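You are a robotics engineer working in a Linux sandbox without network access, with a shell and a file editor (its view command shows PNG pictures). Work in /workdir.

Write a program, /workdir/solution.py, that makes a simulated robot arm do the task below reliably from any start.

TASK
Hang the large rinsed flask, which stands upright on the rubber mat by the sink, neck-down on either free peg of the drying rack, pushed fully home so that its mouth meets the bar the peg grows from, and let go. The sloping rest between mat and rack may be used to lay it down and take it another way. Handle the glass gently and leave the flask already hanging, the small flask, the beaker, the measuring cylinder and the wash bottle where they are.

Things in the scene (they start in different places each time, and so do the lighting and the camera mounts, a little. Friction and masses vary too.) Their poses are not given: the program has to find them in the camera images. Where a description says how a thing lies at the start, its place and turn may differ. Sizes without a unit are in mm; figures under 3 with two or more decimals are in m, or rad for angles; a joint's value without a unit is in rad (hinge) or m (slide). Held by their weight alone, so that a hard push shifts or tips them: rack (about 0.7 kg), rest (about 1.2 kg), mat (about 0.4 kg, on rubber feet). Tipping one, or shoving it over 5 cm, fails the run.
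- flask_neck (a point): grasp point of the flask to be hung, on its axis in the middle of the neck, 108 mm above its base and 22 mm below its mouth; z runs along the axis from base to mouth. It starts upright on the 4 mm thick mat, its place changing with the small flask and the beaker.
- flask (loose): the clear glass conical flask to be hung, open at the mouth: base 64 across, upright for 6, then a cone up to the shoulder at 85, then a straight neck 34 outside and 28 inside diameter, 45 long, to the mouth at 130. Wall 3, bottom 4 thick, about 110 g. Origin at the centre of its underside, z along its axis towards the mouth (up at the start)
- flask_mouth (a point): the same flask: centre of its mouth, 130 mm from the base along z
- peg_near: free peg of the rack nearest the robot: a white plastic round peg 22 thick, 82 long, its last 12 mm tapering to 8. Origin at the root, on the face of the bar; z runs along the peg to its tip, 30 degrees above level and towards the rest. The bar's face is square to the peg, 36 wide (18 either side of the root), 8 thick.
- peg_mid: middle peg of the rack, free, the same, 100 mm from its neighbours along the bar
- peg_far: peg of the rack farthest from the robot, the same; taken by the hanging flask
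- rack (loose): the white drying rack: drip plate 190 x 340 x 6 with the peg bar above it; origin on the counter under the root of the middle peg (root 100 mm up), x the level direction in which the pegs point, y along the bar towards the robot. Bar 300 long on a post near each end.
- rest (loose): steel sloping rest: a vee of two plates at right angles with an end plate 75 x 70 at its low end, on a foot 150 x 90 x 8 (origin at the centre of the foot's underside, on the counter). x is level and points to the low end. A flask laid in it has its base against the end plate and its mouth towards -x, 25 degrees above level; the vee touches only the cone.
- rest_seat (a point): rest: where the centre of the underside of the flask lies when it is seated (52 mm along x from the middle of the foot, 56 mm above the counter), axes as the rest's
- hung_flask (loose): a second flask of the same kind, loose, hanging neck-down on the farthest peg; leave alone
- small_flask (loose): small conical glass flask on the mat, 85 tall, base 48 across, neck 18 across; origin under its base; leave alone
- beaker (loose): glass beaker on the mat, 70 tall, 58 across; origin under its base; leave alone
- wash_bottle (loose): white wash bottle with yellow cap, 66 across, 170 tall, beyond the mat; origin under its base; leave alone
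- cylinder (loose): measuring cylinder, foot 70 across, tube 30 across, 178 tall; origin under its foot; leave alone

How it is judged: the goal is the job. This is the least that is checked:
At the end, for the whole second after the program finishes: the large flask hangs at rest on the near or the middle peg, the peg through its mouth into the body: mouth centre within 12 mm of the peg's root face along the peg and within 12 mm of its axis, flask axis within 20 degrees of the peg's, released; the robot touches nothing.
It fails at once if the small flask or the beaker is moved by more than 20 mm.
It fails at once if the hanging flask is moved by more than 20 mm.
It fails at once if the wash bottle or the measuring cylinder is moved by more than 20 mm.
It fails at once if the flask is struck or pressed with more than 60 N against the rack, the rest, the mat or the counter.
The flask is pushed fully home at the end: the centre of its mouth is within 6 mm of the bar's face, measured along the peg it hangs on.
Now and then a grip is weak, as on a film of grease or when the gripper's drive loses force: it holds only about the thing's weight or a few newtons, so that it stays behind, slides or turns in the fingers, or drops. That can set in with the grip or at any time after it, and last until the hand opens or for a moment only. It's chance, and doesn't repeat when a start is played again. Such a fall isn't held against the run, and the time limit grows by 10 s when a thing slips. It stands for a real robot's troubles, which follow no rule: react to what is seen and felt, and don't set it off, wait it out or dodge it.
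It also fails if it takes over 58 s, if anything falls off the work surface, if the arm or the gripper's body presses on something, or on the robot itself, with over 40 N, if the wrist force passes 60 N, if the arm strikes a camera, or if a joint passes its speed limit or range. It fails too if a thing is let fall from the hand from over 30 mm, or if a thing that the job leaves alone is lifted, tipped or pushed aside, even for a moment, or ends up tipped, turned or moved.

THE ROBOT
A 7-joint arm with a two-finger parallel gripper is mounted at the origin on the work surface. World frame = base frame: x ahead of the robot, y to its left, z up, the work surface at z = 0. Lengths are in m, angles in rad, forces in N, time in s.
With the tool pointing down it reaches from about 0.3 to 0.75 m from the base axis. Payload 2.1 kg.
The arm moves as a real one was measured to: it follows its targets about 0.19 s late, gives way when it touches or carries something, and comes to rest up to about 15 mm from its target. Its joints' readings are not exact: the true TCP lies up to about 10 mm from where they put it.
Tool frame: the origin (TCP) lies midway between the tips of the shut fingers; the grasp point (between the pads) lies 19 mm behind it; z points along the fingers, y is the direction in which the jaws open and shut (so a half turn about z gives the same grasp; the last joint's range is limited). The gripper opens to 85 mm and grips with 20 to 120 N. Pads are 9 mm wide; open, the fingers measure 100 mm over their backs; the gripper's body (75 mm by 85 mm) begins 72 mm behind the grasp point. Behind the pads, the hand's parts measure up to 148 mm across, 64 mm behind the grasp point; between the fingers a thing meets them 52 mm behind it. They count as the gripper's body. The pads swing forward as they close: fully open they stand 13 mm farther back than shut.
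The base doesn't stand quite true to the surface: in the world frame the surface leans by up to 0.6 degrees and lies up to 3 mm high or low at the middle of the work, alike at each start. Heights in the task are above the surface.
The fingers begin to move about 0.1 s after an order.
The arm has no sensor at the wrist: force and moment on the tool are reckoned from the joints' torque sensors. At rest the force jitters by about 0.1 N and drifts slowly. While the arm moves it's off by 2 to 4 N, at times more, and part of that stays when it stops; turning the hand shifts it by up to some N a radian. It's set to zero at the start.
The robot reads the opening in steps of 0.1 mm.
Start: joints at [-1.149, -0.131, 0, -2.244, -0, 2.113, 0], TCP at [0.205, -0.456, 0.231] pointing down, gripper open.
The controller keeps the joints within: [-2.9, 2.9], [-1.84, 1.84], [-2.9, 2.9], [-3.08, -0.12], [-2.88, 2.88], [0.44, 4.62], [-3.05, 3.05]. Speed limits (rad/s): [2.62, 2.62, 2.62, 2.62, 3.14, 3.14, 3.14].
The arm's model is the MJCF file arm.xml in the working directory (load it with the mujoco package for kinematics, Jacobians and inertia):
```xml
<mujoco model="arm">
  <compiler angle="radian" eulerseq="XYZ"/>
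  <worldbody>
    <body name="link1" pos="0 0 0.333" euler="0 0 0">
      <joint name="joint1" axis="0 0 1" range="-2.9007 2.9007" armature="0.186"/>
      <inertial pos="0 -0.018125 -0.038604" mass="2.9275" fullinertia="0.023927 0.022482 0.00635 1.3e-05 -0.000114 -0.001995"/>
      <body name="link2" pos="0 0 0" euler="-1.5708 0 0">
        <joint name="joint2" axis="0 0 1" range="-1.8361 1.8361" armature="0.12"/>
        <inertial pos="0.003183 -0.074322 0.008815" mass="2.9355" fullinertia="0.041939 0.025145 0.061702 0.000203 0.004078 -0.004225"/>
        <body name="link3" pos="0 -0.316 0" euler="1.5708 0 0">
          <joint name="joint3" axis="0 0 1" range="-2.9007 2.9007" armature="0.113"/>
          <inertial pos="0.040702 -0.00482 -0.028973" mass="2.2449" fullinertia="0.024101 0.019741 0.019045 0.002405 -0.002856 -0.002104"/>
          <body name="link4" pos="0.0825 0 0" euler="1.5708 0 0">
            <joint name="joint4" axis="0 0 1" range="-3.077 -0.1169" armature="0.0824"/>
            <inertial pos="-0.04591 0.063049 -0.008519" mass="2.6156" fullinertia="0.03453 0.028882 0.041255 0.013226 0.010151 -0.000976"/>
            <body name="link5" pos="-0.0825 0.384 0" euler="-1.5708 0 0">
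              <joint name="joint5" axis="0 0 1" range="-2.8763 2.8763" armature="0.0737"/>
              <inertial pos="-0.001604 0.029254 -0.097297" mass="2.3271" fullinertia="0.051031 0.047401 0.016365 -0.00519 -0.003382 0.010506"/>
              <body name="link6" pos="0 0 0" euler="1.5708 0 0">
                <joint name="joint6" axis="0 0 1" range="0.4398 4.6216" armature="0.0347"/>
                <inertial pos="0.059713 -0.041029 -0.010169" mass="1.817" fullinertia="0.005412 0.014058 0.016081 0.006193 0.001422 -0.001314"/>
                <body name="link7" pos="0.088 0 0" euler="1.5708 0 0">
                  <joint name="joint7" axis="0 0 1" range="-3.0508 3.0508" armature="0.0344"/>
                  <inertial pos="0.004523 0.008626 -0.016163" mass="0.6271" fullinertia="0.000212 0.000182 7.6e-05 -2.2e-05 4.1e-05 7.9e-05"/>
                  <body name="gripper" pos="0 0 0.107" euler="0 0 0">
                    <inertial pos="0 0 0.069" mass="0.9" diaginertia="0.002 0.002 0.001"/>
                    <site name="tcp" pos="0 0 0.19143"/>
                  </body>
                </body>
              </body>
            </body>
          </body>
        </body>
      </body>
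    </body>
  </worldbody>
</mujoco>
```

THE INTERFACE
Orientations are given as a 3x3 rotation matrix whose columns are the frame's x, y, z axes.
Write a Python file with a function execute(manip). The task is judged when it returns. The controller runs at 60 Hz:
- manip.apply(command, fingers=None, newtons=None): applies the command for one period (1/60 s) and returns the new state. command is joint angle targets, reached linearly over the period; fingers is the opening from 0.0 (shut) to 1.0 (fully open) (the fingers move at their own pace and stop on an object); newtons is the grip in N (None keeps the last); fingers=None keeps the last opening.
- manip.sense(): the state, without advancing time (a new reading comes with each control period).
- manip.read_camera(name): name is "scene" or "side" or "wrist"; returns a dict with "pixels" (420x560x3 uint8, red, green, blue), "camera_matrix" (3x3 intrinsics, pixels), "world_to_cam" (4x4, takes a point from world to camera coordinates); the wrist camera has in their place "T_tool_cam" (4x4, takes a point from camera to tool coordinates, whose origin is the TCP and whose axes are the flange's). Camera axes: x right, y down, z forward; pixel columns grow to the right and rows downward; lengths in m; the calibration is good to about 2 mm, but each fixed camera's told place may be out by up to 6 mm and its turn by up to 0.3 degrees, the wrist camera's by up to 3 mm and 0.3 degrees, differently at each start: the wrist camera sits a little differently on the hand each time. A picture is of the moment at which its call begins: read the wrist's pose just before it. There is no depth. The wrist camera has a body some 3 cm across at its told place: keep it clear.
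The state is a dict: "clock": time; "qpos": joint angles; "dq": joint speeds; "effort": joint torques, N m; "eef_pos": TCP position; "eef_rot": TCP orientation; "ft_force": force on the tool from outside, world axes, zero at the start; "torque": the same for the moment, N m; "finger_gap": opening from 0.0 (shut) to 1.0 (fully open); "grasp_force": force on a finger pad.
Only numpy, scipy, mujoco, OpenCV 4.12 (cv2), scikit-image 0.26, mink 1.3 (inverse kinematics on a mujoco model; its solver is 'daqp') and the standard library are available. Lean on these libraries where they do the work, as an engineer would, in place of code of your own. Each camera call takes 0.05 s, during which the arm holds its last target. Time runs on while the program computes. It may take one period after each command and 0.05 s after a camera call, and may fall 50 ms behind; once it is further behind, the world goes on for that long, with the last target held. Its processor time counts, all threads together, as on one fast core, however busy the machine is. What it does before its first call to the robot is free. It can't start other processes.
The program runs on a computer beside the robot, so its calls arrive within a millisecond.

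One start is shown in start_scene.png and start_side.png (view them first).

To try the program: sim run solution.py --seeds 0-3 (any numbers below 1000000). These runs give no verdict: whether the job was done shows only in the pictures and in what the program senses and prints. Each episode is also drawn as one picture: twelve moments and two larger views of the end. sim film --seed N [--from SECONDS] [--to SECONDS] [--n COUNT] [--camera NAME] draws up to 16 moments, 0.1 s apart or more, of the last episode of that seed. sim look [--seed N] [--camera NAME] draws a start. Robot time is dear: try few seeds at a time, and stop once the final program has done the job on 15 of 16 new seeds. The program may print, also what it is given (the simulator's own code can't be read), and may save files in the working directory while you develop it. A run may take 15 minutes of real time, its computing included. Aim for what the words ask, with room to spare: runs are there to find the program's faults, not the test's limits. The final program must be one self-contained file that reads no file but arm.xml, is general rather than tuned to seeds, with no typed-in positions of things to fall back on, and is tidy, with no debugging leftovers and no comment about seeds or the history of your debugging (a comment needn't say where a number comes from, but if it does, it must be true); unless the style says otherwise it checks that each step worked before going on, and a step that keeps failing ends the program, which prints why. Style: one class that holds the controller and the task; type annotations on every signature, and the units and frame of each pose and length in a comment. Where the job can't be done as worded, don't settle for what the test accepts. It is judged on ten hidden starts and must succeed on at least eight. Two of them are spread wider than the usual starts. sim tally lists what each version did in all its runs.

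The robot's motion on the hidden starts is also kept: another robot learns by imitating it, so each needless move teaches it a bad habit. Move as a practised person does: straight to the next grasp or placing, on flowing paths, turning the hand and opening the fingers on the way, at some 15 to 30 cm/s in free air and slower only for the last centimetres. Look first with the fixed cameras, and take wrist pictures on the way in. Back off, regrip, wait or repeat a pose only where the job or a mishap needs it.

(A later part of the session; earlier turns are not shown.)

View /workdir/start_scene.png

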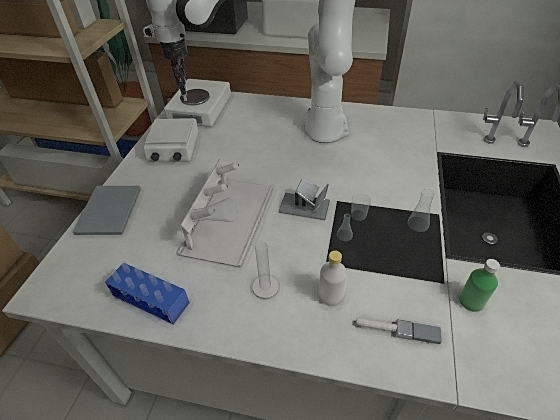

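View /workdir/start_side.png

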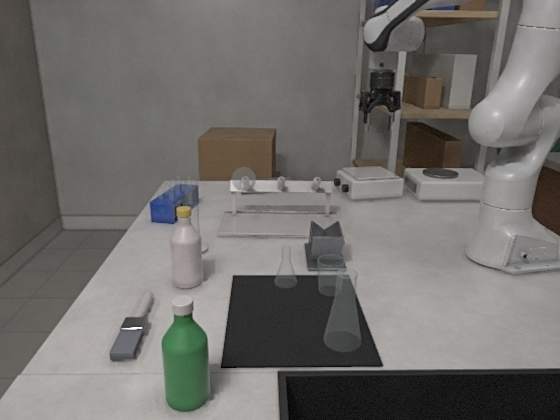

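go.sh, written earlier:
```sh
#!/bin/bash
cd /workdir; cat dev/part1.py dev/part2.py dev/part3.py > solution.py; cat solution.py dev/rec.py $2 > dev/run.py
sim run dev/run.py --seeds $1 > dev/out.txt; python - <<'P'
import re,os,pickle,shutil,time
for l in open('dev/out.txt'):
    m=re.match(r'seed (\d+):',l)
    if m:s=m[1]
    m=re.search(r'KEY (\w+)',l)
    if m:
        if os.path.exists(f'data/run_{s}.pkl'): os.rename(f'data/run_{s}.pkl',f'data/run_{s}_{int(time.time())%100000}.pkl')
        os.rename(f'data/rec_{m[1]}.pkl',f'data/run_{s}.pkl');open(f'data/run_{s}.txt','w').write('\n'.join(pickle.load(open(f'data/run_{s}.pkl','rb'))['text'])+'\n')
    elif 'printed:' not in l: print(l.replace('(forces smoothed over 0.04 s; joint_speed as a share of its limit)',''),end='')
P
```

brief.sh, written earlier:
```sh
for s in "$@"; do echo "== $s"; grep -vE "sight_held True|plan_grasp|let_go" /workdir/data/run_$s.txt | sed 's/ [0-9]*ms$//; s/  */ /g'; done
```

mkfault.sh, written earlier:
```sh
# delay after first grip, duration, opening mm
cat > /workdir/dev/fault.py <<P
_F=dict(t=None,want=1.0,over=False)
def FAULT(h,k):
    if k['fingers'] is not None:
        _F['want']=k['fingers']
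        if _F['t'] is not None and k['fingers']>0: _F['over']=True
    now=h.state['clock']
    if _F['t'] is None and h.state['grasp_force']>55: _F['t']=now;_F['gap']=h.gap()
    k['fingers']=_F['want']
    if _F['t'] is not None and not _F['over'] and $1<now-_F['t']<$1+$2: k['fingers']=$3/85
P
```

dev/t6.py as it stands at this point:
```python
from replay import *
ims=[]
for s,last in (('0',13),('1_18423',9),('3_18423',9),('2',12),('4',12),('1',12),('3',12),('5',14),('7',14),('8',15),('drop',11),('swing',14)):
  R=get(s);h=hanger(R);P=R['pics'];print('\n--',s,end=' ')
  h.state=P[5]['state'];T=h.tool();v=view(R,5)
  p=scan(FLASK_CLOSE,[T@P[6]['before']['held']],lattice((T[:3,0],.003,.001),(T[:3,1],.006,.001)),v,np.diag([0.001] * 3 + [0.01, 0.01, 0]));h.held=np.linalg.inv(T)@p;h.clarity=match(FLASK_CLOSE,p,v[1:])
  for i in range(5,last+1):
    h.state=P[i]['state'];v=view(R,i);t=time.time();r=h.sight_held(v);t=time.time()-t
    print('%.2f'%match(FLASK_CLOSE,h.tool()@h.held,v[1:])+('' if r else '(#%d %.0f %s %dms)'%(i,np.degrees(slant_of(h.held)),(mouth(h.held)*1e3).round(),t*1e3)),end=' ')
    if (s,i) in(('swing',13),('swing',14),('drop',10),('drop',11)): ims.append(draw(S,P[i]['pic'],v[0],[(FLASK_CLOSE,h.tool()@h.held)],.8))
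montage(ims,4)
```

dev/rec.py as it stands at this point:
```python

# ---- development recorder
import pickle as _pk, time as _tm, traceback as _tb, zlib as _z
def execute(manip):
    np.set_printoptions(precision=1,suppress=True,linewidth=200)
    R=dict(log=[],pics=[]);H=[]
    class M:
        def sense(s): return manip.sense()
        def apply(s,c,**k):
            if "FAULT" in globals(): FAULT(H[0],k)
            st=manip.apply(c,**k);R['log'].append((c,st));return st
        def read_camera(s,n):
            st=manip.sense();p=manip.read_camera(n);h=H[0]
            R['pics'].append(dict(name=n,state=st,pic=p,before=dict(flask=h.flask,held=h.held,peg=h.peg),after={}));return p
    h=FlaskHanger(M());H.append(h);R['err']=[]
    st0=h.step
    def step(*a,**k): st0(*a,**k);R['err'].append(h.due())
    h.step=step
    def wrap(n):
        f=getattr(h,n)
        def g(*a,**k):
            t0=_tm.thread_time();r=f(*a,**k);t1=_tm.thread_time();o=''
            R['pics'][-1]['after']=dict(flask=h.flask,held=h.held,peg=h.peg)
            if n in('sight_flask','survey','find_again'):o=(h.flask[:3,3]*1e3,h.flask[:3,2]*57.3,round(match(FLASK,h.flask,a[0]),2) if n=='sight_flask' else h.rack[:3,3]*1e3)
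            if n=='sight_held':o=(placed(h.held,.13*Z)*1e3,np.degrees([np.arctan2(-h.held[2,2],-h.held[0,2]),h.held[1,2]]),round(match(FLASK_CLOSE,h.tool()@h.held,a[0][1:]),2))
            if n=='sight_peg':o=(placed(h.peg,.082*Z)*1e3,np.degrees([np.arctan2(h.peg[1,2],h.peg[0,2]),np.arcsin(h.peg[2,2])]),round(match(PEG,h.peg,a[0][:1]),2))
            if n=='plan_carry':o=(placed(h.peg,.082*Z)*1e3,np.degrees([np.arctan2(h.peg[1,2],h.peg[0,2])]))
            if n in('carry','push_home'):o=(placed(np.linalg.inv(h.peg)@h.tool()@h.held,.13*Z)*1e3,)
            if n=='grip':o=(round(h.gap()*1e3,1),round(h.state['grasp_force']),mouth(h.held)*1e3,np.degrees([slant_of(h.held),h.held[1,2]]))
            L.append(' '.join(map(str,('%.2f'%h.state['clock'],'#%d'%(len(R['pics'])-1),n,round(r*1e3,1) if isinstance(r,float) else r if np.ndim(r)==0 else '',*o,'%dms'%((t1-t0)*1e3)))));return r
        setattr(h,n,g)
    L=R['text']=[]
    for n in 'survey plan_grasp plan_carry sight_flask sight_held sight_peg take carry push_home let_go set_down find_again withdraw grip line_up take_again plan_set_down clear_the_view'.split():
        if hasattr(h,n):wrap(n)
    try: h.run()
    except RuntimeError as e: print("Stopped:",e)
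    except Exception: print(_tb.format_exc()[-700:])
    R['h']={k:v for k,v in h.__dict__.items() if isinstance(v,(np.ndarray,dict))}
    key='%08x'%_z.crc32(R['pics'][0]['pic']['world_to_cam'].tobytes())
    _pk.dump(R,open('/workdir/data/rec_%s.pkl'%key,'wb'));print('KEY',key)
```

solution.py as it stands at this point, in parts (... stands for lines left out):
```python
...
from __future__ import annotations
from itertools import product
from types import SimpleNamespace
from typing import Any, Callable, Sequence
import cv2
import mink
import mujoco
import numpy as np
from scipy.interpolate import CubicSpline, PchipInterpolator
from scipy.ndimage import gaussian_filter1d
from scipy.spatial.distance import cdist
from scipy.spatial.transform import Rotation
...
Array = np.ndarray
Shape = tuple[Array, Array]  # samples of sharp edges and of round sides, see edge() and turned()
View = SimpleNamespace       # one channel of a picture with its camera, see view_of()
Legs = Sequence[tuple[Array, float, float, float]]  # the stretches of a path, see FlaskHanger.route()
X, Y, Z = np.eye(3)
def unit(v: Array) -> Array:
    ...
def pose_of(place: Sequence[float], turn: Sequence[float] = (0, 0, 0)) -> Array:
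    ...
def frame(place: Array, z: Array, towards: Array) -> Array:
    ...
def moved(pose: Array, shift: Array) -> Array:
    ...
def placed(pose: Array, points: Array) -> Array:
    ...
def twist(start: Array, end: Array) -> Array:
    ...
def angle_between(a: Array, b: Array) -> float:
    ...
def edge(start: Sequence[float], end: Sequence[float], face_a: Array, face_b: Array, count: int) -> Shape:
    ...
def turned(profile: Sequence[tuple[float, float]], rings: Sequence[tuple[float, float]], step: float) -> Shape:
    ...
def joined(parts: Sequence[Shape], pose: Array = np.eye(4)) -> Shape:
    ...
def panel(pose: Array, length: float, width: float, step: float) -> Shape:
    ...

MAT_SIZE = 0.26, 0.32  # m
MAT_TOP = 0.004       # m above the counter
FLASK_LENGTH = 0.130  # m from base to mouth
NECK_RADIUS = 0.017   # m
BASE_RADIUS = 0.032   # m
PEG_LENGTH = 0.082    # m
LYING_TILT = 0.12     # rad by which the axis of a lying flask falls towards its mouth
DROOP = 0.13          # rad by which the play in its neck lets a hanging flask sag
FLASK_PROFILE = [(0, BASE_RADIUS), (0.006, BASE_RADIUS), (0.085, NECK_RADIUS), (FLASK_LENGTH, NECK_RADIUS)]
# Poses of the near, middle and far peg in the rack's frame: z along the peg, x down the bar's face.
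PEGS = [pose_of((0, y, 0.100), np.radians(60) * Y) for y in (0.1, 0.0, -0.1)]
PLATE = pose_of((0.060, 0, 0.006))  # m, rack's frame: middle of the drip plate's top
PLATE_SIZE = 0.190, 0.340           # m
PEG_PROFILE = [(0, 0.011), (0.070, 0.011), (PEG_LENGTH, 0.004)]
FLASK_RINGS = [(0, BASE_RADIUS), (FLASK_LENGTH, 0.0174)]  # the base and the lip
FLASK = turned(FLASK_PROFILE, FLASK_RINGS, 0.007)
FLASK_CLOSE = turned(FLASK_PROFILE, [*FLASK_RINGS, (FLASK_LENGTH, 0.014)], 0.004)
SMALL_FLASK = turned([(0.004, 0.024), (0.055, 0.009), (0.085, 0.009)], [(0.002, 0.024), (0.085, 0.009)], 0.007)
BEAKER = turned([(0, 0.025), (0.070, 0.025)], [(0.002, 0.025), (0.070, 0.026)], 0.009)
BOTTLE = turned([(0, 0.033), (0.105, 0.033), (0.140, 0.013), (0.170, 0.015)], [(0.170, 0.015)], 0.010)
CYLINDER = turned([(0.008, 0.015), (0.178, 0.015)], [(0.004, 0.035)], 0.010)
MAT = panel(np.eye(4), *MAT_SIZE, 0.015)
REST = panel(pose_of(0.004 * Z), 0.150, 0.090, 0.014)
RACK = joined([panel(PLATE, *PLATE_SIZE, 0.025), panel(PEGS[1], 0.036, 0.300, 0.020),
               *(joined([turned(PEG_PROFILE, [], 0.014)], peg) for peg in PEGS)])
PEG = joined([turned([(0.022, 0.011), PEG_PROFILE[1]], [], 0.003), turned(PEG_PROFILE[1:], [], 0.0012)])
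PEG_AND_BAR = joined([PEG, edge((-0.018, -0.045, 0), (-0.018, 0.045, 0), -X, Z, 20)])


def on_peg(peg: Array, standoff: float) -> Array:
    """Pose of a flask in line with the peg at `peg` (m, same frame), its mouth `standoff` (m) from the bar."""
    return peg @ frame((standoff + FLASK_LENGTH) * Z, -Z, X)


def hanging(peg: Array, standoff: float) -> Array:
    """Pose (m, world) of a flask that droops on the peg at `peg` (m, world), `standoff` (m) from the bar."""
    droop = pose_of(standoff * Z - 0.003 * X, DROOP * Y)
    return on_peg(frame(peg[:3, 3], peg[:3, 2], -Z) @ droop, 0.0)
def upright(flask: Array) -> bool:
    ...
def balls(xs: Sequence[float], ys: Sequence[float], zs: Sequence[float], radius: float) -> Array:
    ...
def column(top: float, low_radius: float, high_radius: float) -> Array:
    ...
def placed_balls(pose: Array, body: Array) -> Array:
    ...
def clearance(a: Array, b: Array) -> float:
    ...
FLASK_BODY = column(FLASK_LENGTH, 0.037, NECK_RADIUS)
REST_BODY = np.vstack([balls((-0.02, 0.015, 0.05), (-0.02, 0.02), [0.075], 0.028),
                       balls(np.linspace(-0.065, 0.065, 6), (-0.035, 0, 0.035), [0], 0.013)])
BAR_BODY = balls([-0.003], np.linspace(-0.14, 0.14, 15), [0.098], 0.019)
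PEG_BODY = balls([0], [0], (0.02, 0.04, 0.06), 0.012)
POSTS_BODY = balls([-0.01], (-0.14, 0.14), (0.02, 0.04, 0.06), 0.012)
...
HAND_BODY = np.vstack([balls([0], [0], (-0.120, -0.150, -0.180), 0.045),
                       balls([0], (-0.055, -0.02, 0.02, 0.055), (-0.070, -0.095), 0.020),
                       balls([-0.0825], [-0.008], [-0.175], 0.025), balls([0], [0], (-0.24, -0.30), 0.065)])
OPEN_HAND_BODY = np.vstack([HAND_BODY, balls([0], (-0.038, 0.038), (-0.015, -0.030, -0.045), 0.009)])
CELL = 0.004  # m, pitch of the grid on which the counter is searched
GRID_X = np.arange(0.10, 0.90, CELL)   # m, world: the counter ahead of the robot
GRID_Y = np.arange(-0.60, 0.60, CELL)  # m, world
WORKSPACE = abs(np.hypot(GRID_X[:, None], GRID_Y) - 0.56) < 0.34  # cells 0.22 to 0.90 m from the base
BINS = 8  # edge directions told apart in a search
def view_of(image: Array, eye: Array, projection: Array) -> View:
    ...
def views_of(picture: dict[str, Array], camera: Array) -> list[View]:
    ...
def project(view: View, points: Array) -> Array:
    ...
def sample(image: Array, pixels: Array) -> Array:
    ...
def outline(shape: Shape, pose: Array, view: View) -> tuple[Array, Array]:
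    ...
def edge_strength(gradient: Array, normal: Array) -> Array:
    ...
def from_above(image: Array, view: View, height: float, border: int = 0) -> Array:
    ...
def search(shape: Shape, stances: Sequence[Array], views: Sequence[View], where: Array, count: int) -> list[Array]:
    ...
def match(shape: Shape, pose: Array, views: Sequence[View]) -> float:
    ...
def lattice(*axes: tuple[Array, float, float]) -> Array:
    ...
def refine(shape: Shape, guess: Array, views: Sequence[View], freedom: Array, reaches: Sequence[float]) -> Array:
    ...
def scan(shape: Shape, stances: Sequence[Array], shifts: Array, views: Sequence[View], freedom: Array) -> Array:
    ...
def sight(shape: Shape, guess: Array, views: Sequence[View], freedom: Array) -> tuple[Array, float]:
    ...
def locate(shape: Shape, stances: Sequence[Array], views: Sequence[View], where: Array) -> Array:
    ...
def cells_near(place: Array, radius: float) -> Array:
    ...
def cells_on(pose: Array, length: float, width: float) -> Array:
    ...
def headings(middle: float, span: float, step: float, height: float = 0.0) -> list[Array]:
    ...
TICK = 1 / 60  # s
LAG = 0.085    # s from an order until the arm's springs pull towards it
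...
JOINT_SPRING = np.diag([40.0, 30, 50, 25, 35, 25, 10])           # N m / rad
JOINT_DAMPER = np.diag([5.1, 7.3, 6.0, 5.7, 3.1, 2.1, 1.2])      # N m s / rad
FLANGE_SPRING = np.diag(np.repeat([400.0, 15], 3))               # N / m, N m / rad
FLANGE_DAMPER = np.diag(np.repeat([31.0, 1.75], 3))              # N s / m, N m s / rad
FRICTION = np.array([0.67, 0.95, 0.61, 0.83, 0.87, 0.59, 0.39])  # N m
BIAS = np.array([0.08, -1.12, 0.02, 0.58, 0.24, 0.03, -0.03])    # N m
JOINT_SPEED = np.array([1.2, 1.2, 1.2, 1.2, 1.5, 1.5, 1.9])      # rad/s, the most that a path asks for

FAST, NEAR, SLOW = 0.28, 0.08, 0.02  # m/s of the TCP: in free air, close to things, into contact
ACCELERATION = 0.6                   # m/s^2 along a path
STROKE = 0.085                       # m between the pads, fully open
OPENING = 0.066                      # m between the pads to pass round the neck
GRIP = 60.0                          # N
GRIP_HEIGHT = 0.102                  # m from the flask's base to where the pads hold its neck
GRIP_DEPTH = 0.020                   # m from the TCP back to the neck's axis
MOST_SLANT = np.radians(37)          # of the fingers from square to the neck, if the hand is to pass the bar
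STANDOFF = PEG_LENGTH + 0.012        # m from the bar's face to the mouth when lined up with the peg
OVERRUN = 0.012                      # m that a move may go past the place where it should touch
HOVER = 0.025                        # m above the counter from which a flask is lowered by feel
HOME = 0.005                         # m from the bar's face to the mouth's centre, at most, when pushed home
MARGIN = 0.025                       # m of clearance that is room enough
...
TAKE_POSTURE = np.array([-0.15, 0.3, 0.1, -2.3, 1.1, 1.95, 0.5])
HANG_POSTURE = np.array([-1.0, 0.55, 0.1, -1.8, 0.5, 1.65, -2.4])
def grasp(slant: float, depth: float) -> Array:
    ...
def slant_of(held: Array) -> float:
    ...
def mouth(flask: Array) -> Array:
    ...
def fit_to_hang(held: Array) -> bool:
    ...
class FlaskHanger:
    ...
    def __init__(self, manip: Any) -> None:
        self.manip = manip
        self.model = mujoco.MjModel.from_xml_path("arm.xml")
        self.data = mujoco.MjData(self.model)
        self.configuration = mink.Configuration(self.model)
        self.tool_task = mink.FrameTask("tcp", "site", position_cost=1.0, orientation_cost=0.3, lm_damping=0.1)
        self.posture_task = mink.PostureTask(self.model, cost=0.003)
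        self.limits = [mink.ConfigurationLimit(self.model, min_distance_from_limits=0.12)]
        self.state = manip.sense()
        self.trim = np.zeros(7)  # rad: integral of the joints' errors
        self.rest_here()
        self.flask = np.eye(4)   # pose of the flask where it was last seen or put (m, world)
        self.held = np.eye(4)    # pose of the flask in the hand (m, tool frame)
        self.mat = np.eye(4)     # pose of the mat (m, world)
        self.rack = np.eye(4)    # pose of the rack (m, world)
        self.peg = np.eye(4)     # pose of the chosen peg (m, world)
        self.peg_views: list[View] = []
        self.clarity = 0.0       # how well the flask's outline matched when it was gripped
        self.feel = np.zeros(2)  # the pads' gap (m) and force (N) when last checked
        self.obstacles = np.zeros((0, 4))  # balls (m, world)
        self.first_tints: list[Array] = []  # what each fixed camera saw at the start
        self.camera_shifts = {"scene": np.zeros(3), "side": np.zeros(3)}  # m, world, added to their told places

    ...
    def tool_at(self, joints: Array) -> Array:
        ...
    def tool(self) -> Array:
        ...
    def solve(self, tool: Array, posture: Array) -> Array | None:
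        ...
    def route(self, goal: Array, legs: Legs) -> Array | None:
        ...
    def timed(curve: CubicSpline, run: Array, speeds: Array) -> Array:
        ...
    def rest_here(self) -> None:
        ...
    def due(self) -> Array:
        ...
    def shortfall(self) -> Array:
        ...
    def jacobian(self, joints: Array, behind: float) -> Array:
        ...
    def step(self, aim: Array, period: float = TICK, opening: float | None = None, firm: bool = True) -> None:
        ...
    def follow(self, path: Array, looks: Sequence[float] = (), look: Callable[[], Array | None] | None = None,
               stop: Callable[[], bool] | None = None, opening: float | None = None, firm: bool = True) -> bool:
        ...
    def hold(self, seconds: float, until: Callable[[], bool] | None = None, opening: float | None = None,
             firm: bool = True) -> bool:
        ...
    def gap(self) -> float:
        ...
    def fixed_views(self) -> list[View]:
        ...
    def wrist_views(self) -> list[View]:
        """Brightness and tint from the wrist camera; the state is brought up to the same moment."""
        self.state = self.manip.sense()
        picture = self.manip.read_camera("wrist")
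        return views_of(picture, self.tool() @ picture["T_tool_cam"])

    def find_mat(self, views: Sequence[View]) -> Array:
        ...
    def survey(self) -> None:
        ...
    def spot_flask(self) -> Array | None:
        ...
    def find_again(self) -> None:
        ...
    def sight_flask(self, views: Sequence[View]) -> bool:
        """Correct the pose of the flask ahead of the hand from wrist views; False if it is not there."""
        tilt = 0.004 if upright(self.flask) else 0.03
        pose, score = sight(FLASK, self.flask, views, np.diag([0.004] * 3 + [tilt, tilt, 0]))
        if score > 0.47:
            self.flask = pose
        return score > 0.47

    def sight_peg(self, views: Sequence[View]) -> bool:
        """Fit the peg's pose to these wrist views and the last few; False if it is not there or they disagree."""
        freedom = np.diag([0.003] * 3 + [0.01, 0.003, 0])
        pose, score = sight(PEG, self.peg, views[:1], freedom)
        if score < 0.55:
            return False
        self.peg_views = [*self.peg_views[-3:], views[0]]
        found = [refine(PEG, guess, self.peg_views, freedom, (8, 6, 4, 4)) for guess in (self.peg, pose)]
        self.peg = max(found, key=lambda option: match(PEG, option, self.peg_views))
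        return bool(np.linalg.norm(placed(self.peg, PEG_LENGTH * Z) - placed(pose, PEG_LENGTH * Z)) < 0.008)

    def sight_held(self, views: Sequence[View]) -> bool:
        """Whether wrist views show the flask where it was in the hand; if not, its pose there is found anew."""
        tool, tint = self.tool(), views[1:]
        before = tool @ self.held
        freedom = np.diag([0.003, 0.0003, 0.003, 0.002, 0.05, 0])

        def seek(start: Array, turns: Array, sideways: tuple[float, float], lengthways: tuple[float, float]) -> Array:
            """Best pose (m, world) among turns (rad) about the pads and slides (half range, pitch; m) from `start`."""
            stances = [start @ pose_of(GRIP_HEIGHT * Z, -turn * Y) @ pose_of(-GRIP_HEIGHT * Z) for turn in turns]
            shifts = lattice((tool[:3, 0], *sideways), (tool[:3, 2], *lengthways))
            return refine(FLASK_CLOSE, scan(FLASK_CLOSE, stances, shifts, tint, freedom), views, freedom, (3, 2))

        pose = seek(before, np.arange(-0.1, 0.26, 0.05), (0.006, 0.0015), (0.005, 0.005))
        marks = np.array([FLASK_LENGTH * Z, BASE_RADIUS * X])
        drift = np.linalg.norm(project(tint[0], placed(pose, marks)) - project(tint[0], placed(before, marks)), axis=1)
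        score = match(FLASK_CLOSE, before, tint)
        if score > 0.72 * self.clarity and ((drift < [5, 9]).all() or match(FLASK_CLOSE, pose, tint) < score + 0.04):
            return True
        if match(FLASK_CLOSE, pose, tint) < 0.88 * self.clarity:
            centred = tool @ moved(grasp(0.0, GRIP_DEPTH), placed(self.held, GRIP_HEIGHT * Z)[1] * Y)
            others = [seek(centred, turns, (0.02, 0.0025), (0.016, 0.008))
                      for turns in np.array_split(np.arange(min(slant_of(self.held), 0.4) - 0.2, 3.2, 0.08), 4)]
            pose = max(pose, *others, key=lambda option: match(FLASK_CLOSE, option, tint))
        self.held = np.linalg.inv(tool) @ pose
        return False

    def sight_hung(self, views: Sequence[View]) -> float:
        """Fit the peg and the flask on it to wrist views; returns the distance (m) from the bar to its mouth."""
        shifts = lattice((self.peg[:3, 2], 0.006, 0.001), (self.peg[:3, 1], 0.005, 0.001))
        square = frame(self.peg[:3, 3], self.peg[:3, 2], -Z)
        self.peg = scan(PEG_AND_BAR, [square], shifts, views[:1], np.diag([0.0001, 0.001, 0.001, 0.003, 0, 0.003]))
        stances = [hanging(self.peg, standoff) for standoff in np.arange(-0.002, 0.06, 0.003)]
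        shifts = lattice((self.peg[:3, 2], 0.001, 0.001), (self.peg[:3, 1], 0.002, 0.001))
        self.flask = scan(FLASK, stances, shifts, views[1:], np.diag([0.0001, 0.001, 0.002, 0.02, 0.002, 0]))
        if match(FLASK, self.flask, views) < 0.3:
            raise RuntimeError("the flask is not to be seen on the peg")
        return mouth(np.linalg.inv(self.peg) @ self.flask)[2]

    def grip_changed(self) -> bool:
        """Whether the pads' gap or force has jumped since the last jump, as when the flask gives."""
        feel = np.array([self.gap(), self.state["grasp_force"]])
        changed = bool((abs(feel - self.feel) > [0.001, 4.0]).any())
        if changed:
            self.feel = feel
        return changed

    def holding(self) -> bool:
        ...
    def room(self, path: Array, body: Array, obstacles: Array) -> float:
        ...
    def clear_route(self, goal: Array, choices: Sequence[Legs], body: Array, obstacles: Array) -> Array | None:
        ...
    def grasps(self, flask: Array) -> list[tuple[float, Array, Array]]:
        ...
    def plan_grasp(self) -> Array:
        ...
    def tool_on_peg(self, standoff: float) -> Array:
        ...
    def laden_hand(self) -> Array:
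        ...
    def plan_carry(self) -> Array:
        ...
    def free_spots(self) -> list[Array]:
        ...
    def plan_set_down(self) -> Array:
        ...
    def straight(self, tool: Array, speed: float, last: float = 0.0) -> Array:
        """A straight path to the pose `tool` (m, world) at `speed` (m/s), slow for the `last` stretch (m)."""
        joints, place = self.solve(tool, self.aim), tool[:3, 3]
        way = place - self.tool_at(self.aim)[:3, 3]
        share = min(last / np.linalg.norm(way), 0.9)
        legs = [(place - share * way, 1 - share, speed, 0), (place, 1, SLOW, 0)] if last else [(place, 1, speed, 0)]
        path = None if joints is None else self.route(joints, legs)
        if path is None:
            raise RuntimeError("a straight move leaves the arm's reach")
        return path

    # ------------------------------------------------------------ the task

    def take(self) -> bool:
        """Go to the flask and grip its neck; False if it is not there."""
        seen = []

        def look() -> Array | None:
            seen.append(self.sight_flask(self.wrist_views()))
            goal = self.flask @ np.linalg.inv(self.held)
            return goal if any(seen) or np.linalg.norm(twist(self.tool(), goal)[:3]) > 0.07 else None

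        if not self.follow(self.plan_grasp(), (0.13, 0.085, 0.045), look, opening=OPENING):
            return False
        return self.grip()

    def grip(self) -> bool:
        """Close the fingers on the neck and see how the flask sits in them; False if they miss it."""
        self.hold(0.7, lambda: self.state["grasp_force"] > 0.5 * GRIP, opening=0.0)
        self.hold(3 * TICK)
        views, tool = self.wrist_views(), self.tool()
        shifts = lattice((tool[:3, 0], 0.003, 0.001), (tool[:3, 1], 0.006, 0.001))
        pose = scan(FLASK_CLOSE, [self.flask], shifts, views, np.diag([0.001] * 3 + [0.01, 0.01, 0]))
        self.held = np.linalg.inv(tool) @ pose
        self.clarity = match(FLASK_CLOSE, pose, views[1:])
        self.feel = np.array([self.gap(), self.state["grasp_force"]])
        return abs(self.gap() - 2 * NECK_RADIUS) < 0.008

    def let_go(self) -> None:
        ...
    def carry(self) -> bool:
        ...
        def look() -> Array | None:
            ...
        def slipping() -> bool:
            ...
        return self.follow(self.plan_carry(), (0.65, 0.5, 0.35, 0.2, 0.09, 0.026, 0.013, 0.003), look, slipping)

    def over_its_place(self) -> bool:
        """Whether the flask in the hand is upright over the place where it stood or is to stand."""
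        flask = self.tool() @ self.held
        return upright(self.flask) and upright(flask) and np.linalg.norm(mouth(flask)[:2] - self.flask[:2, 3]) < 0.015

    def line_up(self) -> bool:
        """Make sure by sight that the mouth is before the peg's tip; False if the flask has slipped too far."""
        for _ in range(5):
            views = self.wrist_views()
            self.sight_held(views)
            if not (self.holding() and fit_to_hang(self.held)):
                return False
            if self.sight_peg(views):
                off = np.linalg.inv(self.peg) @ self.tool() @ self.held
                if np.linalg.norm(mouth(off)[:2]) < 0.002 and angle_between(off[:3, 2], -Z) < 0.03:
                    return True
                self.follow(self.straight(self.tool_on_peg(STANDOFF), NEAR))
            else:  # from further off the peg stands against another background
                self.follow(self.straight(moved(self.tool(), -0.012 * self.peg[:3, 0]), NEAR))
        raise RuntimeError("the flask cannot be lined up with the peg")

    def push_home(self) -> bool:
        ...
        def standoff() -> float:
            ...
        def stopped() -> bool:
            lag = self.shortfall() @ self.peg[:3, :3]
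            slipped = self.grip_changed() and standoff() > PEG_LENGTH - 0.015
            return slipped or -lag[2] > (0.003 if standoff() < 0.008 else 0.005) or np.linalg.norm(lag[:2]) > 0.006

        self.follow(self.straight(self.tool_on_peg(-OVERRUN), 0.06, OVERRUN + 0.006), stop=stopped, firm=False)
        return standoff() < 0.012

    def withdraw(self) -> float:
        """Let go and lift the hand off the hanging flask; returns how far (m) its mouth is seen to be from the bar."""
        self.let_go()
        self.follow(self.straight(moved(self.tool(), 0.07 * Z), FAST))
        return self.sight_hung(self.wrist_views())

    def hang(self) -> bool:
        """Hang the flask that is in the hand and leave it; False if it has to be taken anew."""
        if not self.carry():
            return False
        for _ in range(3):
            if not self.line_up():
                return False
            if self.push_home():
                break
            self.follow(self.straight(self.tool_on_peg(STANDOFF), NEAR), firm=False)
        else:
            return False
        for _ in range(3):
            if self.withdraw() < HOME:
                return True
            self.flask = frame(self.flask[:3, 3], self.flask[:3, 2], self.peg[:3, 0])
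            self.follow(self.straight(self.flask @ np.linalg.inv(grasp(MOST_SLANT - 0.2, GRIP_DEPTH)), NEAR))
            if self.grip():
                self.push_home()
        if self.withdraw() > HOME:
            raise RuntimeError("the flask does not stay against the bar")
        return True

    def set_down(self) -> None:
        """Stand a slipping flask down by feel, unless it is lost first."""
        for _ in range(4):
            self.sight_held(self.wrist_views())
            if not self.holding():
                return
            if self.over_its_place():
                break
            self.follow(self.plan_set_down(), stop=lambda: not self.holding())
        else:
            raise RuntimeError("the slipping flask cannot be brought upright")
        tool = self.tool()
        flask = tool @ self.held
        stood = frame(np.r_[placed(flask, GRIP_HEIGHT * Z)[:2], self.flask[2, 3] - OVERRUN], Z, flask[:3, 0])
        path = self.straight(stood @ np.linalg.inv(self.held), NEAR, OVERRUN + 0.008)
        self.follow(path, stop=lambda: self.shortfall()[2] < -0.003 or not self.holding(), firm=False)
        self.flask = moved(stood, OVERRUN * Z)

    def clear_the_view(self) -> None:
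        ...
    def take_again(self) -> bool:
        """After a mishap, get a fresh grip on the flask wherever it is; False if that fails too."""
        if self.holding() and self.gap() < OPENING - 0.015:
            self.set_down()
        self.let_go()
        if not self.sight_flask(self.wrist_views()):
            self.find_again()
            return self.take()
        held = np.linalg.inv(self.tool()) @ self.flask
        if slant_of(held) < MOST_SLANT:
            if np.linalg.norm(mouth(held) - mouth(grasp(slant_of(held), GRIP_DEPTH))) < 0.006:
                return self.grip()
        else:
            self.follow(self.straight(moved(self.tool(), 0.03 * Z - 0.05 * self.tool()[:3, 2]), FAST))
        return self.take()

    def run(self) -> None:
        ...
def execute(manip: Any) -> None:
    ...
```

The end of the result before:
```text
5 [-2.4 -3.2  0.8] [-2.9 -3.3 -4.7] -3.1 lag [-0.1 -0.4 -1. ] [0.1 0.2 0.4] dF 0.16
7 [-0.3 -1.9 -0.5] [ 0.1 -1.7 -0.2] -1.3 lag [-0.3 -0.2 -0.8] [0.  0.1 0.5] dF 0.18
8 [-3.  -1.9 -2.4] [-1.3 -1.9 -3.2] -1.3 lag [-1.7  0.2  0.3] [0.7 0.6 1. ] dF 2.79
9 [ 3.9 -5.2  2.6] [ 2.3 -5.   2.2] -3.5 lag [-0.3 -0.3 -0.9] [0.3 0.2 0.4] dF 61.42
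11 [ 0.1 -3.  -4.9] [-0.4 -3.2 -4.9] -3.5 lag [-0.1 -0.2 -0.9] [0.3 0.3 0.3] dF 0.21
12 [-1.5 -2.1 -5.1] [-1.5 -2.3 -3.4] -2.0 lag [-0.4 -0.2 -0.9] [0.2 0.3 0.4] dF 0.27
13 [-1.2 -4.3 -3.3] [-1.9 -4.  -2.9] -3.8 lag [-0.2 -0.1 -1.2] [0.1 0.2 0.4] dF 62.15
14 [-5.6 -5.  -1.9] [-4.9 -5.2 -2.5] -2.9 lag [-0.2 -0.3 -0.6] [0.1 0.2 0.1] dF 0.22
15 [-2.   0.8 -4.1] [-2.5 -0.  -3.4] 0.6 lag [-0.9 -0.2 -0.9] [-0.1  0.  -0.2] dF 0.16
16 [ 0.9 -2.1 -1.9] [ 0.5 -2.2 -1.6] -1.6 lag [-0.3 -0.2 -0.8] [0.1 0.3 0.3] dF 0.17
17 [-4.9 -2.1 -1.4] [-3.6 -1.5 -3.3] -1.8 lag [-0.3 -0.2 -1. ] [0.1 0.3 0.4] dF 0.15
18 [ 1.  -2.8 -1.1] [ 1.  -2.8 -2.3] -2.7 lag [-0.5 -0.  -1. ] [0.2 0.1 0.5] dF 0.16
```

```bash
cd /workdir/dev; python - <<'E'
def between(s,a,b,new): i=s.index(a);j=s.index(b,i);return s[:i]+new+s[j:]
s=open('part1.py').read()
s=s.replace("\n\n\ndef on_peg","\n# Tool frame: the pads' faces when they stand OPENING apart.\nPADS = joined([panel(frame(side * OPENING / 2 * Y - 0.028 * Z, -side * Y, Z), 0.038, 0.009, 0.003) for side in (-1, 1)])\n\n\ndef on_peg")
s=s.replace("LYING_TILT =","OPENING = 0.066       # m between the pads to pass round the neck\nLYING_TILT =",1)
open('part1.py','w').write(s)
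s=open('part2.py').read()
s=between(s,"OPENING = 0.066","GRIP = ","")
s=s.replace("        self.camera_shifts =","        self.wrist_shift = np.zeros(3)  # m, tool frame, added to the wrist camera's told place\n        self.camera_shifts =",1)
open('part2.py','w').write(s)
s=open('part3.py').read()
s=s.replace('''self.tool() @ picture["T_tool_cam"])
''','''self.tool() @ moved(picture["T_tool_cam"], self.wrist_shift))

    def centre_wrist_camera(self) -> None:
        """Correct the wrist camera's place across the jaws by where it sees the open pads."""
        views, tool = self.wrist_views()[:1], self.tool()
        stances = [moved(tool, shift) for shift in lattice((tool[:3, 2], 0.004, 0.002))]
        shifts = lattice((tool[:3, 0], 0.005, 0.001), (tool[:3, 1], 0.006, 0.001))
        pads = scan(PADS, stances, shifts, views, np.diag([0.002] * 3 + [0] * 3))
        self.wrist_shift = self.wrist_shift - (np.linalg.inv(tool) @ pads)[1, 3] * Y
''')
s=between(s,"    def sight_peg","    def sight_hung",'''    def sight_peg(self, views: Sequence[View]) -> bool:
        """Fit the peg's pose to these wrist views and the last few; False unless at least two of them agree."""
        freedom = np.diag([0.003] * 3 + [0.01, 0.003, 0])
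        pose, score = sight(PEG, self.peg, views[:1], freedom)
        if score < 0.55:
            return False
        self.peg_views = [*self.peg_views[-3:], views[0]]
        found = [refine(PEG, guess, self.peg_views, freedom, (8, 6, 4, 4)) for guess in (self.peg, pose)]
        self.peg = max(found, key=lambda option: match(PEG, option, self.peg_views))
        if min(match(PEG, self.peg, [view]) for view in self.peg_views) < 0.7 * score:
            self.peg, self.peg_views = pose, [views[0]]
        return len(self.peg_views) > 1

    def sight_held(self, views: Sequence[View]) -> bool:
        """Whether wrist views show the flask where it was in the hand; if not, its pose there is found anew."""
        tool, tint = self.tool(), views[1:]
        before, pivot = tool @ self.held, GRIP_HEIGHT * Z
        freedom = np.diag([0.0005, 0.0002, 0.0005, 0.002, 0.05, 0])
        freedom[4, 0] = -GRIP_HEIGHT * freedom[4, 4]  # it turns about the pads, not about its base

        def merit(pose: Array) -> float:
            """The match of a pose (m, world), less a little for each mm that the neck must have slid."""
            slide = np.linalg.norm(placed(pose, pivot) - placed(before, pivot))
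            return match(FLASK_CLOSE, pose, tint) - min(12 * slide, 0.1)

        def seek(turns: Array, reach: float) -> Array:
            """The best pose (m, world) among turns (rad) about the pads and slides within `reach` (m)."""
            stances = [before @ pose_of(pivot, -turn * Y) @ pose_of(-pivot) for turn in turns]
            shifts = lattice((tool[:3, 0], reach, 0.002), (tool[:3, 2], reach, 0.006))
            return scan(FLASK_CLOSE, stances, shifts, tint, freedom)

        small_turns = np.arange(-0.12, 0.3, 0.04)
        pose = max(seek(small_turns, 0), seek(small_turns, 0.006), key=merit)
        marks = np.array([FLASK_LENGTH * Z, BASE_RADIUS * X])
        drifts = project(tint[0], placed(pose, marks)) - project(tint[0], placed(before, marks))  # px
        still = (np.linalg.norm(drifts, axis=1) < [5, 9]).all() or merit(pose) < merit(before) + 0.02
        if still and merit(before) > 0.68 * self.clarity:
            return True
        if merit(pose) < 0.8 * self.clarity:
            turns = np.arange(min(0, 0.4 - slant_of(self.held)) - 0.2, 3.2 - slant_of(self.held), 0.08)
            pose = max(pose, *(seek(part, 0.018) for part in np.array_split(turns, 4)), key=merit)
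        self.held = np.linalg.inv(tool) @ pose
        return False

''')
s=s.replace("[0.001, 4.0]","[0.0006, 1.5]")
s=between(s,"    def take(self)","    def grip(self)",'''    def take(self) -> bool:
        """Go to the flask and grip its neck; False if it is not there."""
        seen: list[bool] = []

        def look() -> Array | None:
            """The grasp pose (m, world) as now seen; None if the flask is still unseen from close by."""
            distance = np.linalg.norm(mouth(self.tool() @ self.held) - mouth(self.flask))
            if distance > 0.19:
                self.centre_wrist_camera()
            else:
                seen.append(self.sight_flask(self.wrist_views()))
            return self.flask @ np.linalg.inv(self.held) if any(seen[-2:]) or distance > 0.075 else None

        looks = [0.13, 0.085, 0.045] if self.wrist_shift.any() else [0.25, 0.13, 0.085, 0.045]
        return self.follow(self.plan_grasp(), looks, look, opening=OPENING) and self.grip()

''')
s=between(s,"    def line_up","    def withdraw",'''    def standoff(self) -> float:
        """How far (m) the mouth of the flask in the hand is from the bar's face."""
        return mouth(np.linalg.inv(self.peg) @ self.tool() @ self.held)[2]

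    def line_up(self) -> bool:
        """Make sure by sight that the mouth is before the peg's tip; False if the flask has slipped too far."""
        for _ in range(7):
            views = self.wrist_views()
            self.sight_held(views)
            if not (self.holding() and fit_to_hang(self.held)):
                return False
            if self.sight_peg(views):
                off = np.linalg.inv(self.peg) @ self.tool() @ self.held
                if np.linalg.norm(mouth(off)[:2]) < 0.002 and angle_between(off[:3, 2], -Z) < 0.03:
                    return True
                self.follow(self.straight(self.tool_on_peg(STANDOFF), NEAR))
            elif not self.peg_views:  # from further off the peg stands against another background
                self.follow(self.straight(moved(self.tool(), -0.012 * self.peg[:3, 0]), NEAR))
        raise RuntimeError("the flask cannot be lined up with the peg")

    def push(self, tool: Array) -> bool:
        """Move softly down the peg towards the pose `tool` (m, world); True if stopped by something, grip unchanged."""
        def resisted() -> bool:
            lag = self.shortfall() @ self.peg[:3, :3]
            return -lag[2] > 0.0027 or np.linalg.norm(lag[:2]) > 0.005

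        def slipped() -> bool:
            return self.grip_changed() and self.standoff() > OVERRUN

        feel = self.feel
        path = self.straight(tool, SLIDING, OVERRUN + 0.005)
        stopped = not self.follow(path, stop=lambda: resisted() or slipped(), firm=False)
        self.rest_here()
        return stopped and self.feel is feel

    def push_home(self) -> float | None:
        """Slide the flask down the peg to the bar, truing it if it slips or sticks.

        Returns the largest gap (m) seen afterwards that still passes as home, which is wider
        if the bar was plainly felt; None if the flask has to be taken anew.
        """
        for attempt in range(6):
            if self.standoff() > PEG_LENGTH and not self.line_up():
                return None
            felt = self.push(self.tool_on_peg(-OVERRUN))
            if self.standoff() < OVERRUN:
                return 2 * HOME if felt and -OVERRUN / 2 < self.standoff() < 0.002 else HOME
            self.hold(0.15, firm=False)
            self.grip_changed()
            self.sight_held(self.wrist_views())
            if not self.holding():
                return HOME if self.standoff() < SAFELY_ON else None
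            if self.standoff() < SAFELY_ON and (attempt > 1 or not fit_to_hang(self.held)):
                return HOME
            afresh = self.standoff() > PEG_LENGTH - 0.015 or attempt in (2, 5) or not fit_to_hang(self.held)
            self.follow(self.straight(self.tool_on_peg(self.standoff() + 0.003), SLOW), firm=False)
            if afresh:
                self.follow(self.straight(self.tool_on_peg(STANDOFF), NEAR), firm=False)
        return None

''')
s=between(s,"    def hang(self)","    def set_down",'''    def regrip(self) -> bool:
        """Put the open fingers, which are close by, round the neck and grip it; False if they miss it."""
        self.flask = frame(self.flask[:3, 3], self.flask[:3, 2], self.tool()[:3, 2])
        slant = min(slant_of(np.linalg.inv(self.tool()) @ self.flask), MOST_SLANT - 0.08)
        self.follow(self.straight(self.flask @ np.linalg.inv(grasp(slant, GRIP_DEPTH)), NEAR))
        return self.grip()

    def hang(self) -> bool:
        """Hang the flask that is in the hand and leave it; False if it has to be taken anew."""
        allowed = self.push_home() if self.carry() else None
        if allowed is None:
            return False
        for tries_left in (3, 2, 1, 0):
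            gap = self.withdraw()
            if gap < allowed:
                return True
            if tries_left and self.regrip():
                felt = self.push(moved(self.tool(), -(gap + OVERRUN / 2) * self.peg[:3, 2]))
                allowed = 1.4 * HOME if felt else HOME
        raise RuntimeError("the flask does not stay against the bar")

''')
s=s.replace('''                felt = self.push(moved(self.tool(), -(gap + OVERRUN / 2) * self.peg[:3, 2]))
                allowed = 1.4 * HOME if felt else HOME
''','''                self.follow(self.straight(self.tool_on_peg(gap + 0.003), SLOW), firm=False)
                allowed = self.push_home()
''').replace('''        if allowed is None:
            return False
        for tries_left in (3, 2, 1, 0):
''','''        for tries_left in (3, 2, 1, 0):
            if allowed is None:
                return False
''')
s=s.replace("self.flask[2, 3] - OVERRUN]","self.flask[2, 3]]").replace("        stood = frame(","        self.flask = frame(").replace("self.straight(stood @ np.linalg.inv(self.held), NEAR, OVERRUN + 0.008)","self.straight(moved(self.flask @ np.linalg.inv(self.held), -OVERRUN / 2 * Z), NEAR, OVERRUN)").replace("        self.flask = moved(stood, OVERRUN * Z)\n","")
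s=between(s,"        held = np.linalg.inv(self.tool()) @ self.flask\n        if slant","    def run",'''        held = np.linalg.inv(self.tool()) @ self.flask
        if np.linalg.norm(mouth(held)) < 0.07:
            if upright(self.flask) and abs(slant_of(held)) < MOST_SLANT and abs(mouth(held)[1]) < 0.012:
                return self.regrip()
            self.follow(self.straight(moved(self.tool(), 0.03 * Z - 0.05 * self.tool()[:3, 2]), FAST))
        return self.take()

''')
s=s.replace("share = min(last / np.linalg.norm(way), 0.9)","share = last / max(np.linalg.norm(way), 1.1 * last, 1e-6)")
open('part3.py','w').write(s)
s=open('part2.py').read()
s=s.replace("FAST, NEAR, SLOW = 0.28, 0.08, 0.02  # m/s of the TCP: in free air, close to things, into contact","FAST, NEAR = 0.28, 0.08              # m/s of the TCP: in free air, close to things\nSLIDING, SLOW = 0.055, 0.02          # m/s of the TCP: down the peg, into contact")
s=s.replace("HOVER =","SAFELY_ON = 0.035                    # m from the bar within which a flask stays on the peg when let go\nHOVER =",1)
open('part2.py','w').write(s)
E
cat part?.py > ../solution.py; sed -i "s/('drop',11),/('12',14),('15',13),('16',14),('jam',22),/; s/R=get(s);h=hanger(R);P=R\['pics'\];/R=get(s);h=hanger(R);P=R['pics'];s=='jam' and P.__delitem__(slice(5,10));last-=5*(s=='jam');/" t6.py; OMP_NUM_THREADS=1 python t6.py
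```

```text

-- 0 0.49 0.48 0.43 0.42 0.39 0.40 0.42 0.37 0.41 
-- 1_18423 0.44 0.45 0.39(#7 34 [-25.  -0. -34.] 28ms) 0.41 0.40 
-- 3_18423 0.60 0.58(#6 26 [-28.  -2. -25.] 34ms) 0.59 0.54(#8 33 [-27.  -3. -28.] 30ms) 0.50 
-- 2 0.48 0.47 0.51 0.50 0.45 0.47 0.47 0.44 
-- 4 0.61 0.61 0.58 0.52 0.52 0.51 0.52 0.48 
-- 1 0.44 0.46 0.49 0.43 0.44 0.42 0.40 0.41 
-- 3 0.60 0.59 0.62 0.54 0.50 0.50 0.52 0.51 
-- 5 0.28 0.30 0.31 0.31 0.28 0.26 0.29 0.27 0.25 0.26 
-- 7 0.60 0.60 0.59 0.57 0.59 0.54 0.54 0.56 0.57 0.54 
-- 8 0.54 0.54 0.56 0.47 0.44 0.52(#10 28 [-25.  -1. -31.] 27ms) 0.49 0.48 0.46 0.45 0.46 
-- 12 0.63 0.63 0.61 0.55 0.49 0.50 0.48 0.51 0.50 0.49 
-- 15 0.36 0.36 0.39 0.40 0.32 0.30 0.29 0.32 0.28 
-- 16 0.52 0.53 0.53 0.54 0.46 0.50 0.49 0.48 0.50 0.46 
-- jam 0.64 0.63 0.58 0.54 0.53 0.50 0.53 0.51 0.49 0.38(#14 28 [-26.  -4. -31.] 99ms) 0.41(#15 26 [-27.  -4. -30.] 99ms) 0.41(#16 26 [-27.  -4. -30.] 97ms) 0.40(#17 28 [-26.  -4. -31.] 93ms) 
-- swing 0.67 0.66 0.68 0.66 0.62 0.58 0.57 0.64(#12 31 [-26.  -4. -33.] 25ms) 0.60(#13 145 [  5.  -3. -47.] 98ms) 0.72(#14 95 [ -4.  -4. -46.] 96ms)
```

```bash
cd /workdir/dev; python - <<'E'
def between(s,a,b,new): i=s.index(a);j=s.index(b,i);return s[:i]+new+s[j:]
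s=open('part3.py').read()
s=between(s,"        small_turns =","    def sight_hung",'''        def unmoved(pose: Array) -> bool:
            """Whether a pose (m, world) is within a few px of the old one, or no better than it."""
            marks = np.array([FLASK_LENGTH * Z, BASE_RADIUS * X])
            drifts = project(tint[0], placed(pose, marks)) - project(tint[0], placed(before, marks))
            return (np.linalg.norm(drifts, axis=1) < [5, 9]).all() or merit(pose) < merit(before) + 0.02

        turns = np.arange(-0.12, 0.3, 0.04)
        best = max(seek(turns, 0), seek(turns, 0.006), key=merit)
        if merit(best) < (0.68 if unmoved(best) else 0.8) * self.clarity:
            turns = np.arange(min(0, 0.4 - slant_of(self.held)) - 0.2, 3.2 - slant_of(self.held), 0.08)
            best = max(best, *(seek(part, 0.018) for part in np.array_split(turns, 4)), key=merit)
        if unmoved(best):
            return True
        self.held = np.linalg.inv(tool) @ best
        return False

''')
s=s.replace("self.feel is feel","np.array_equal(self.feel, feel)")
open('part3.py','w').write(s)
E
sed -i 's/withdraw grip line_up/withdraw push regrip grip line_up/; s/in(.carry.,.push_home.)/in("carry","push")/' rec.py; sed -i "s/elif 'printed:' not in l:/elif 'printed:' not in l and 'drawn' not in l:/" go.sh
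bash mkfault.sh 4.7 0.25 32.9; ./go.sh 14 dev/fault.py; bash mkfault.sh 4.9 30 33.0; ./go.sh 17 dev/fault.py; bash mkfault.sh 2.6 30 32.8; ./go.sh 6 dev/fault.py; bash mkfault.sh 2.9 0.4 45; ./go.sh 12 dev/fault.py; bash brief.sh 14 17 6 12 | grep -vE "sight_peg True|survey|#[234] |take True"; sim tally | tail -5 | cut -c1-170
```

```text
seed 14: ran (15.35 s, 0.45 s of it while the program computed)
  peaks : {'wrist_N': 3.02, 'joint_speed': 0.65}
    The flask hangs on the peg, against the bar.
1 run
seed 17: ran (14.36 s, 0.34 s of it while the program computed)
  peaks : {'wrist_N': 2.77, 'joint_speed': 0.64}
    The flask hangs on the peg, against the bar.
1 run
seed 6: ran (16.13 s, 0.35 s of it while the program computed)
  peaks : {'wrist_N': 2.77, 'joint_speed': 0.64}
    The flask hangs on the peg, against the bar.
1 run
seed 12: ran (24.56 s, 4.19 s of it while the program computed)
  peaks : {'wrist_N': 3.59, 'joint_speed': 0.64}
    The flask hangs on the peg, against the bar.
1 run
== 14
4.03 #5 sight_flask True [521.4 152. 6.4] [ 0.1 0.3 57.3] 0.74
5.18 #6 grip True 30.6 61 [-27.3 0.7 -28.6] [21.3 0.5]
5.18 #6 plan_carry [ 422.3 -234.1 140.8] [97.5]
8.18 #10 sight_peg False [ 417.9 -235.8 143.4] [96.6 30. ] 0.87
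8.72 #12 carry True [ 0.4 -0.5 94.3]
8.72 #13 line_up True
10.03 #13 push False [ 0.1 -0.1 36.5]
10.18 #14 sight_held False [-24.8 1. -33.7] [33.2 0.6] 0.38
10.75 #14 push False [ 0.5 -0.7 35.3]
12.85 #15 push True [-0.7 -0.7 -4.2]
12.85 #15 push_home 10.0
14.00 #16 withdraw 0.2
== 17
3.74 #5 sight_flask True [502.3 181.2 9.4] [ 0.1 0.4 57.3] 0.74
4.89 #6 grip True 30.7 61 [-27.5 0.1 -29.5] [21.6 0.1]
4.89 #6 plan_carry [ 373.6 -312.4 141.3] [84.1]
7.99 #11 sight_peg False [ 367.3 -319.4 142.1] [83.5 30. ] 0.8
8.61 #13 carry True [ 0.1 -0.4 94.8]
8.61 #14 line_up True
9.94 #14 push False [ 0.1 0.1 35.5]
10.09 #15 sight_held False [-26. -0. -33.3] [30. 0.] 0.47
11.88 #15 push True [ 0.2 -0.8 -2.2]
11.88 #15 push_home 10.0
13.01 #16 withdraw 3.0
== 6
4.08 #5 sight_flask True [501.9 287.6 9.1] [-0. 0.2 57.3] 0.82
5.23 #6 grip True 30.3 63 [-27.7 0.1 -29.2] [21.5 0.5]
5.23 #6 plan_carry [ 375.7 -321. 140.8] [83.9]
5.47 #6 carry False [310.6 -60.3 619.2]
6.05 #7 set_down None
6.30 #8 sight_flask True [501. 287.6 10.2] [-0.1 0.5 57.3] 0.81
7.12 #9 grip True 30.3 63 [-27.1 -0.3 -29.2] [20.8 -0.4]
7.12 #9 regrip True
7.12 #9 take_again True
7.12 #9 plan_carry [ 375.7 -321. 140.8] [83.9]
10.40 #15 sight_peg False [ 372.5 -316.7 135.7] [82.7 30. ] 0.78
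11.17 #17 carry True [ 0.1 -0.2 94.6]
11.17 #18 line_up True
13.63 #18 push True [-0.7 -0.4 -2.9]
13.63 #18 push_home 10.0
14.78 #19 withdraw 4.0
== 12
4.25 #5 sight_flask True [521.8 317.6 10.7] [ 0. 0.3 57.3] 0.82
5.40 #6 grip True 30.9 60 [-27.6 0.4 -29.3] [21.5 0.4]
5.40 #6 plan_carry [ 390.3 -326.6 141.1] [92.6]
7.33 #10 sight_held False [-28.8 0.2 -31.1] [25.6 0.3] 0.53
8.43 #14 sight_held False [-34.2 0.2 -27.3] [31. 0.3] 0.61
8.50 #15 sight_held False [-33.2 0.2 -31.7] [62.3 0.2] 0.35
8.67 #15 carry False [ 2. -0.9 144.9]
8.67 #16 sight_held False [-12.2 -0.1 -16.8] [159.4 -0.3] 0.36
8.67 #16 plan_set_down 
9.01 #17 set_down None
9.53 #18 sight_flask False [ 356. -184. 0.] [ 0. 0. 57.3] 0.16
9.53 #44 find_again None [ 357. -176.6 32.6] [ 16.4 -54.8 -3.5] [ 493.5 -392.9 0.1]
15.57 #45 sight_flask True [ 361. -184.3 38. ] [ 13.6 -55.6 -2.1] 0.63
15.82 #46 sight_flask True [ 361.5 -183.2 37.5] [ 13.5 -55.7 -1.6] 0.64
16.14 #47 sight_flask True [ 361.5 -182. 37.5] [ 13.5 -55.7 0.3] 0.73
17.27 #48 grip True 30.3 62 [-27.3 -0.1 -5.1] [-10.6 -0.4]
17.27 #48 take_again True
17.27 #48 plan_carry [ 390.3 -326.6 141.1] [92.6]
18.14 #49 sight_peg False [ 386.4 -333.2 146.8] [92.9 30. ] 0.86
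18.96 #50 sight_peg False [ 382.8 -335.7 144.8] [92.9 30. ] 0.89
19.49 #52 carry True [ 0.9 -0.8 96.2]
19.49 #53 line_up True
21.98 #53 push True [ 0.3 -1.5 -3.5]
21.98 #53 push_home 10.0
23.14 #54 withdraw 1.0
version 14, dev/run.py: 1 runs, on seeds 14; peak wrist force 3 N, highest fall 2 mm, largest shift of a thing to be left alone 2 mm
version 15, dev/run.py: 1 runs, on seeds 17; peak wrist force 3 N, highest fall 0 mm, largest shift of a thing to be left alone 2 mm
version 16, dev/run.py: 1 runs, on seeds 6; peak wrist force 3 N, highest fall 2 mm, largest shift of a thing to be left alone 0 mm
version 17, dev/run.py: 1 runs, on seeds 12; peak wrist force 4 N, highest fall 217 mm, largest shift of a thing to be left alone 2 mm
The program as it stands hasn't run.
```

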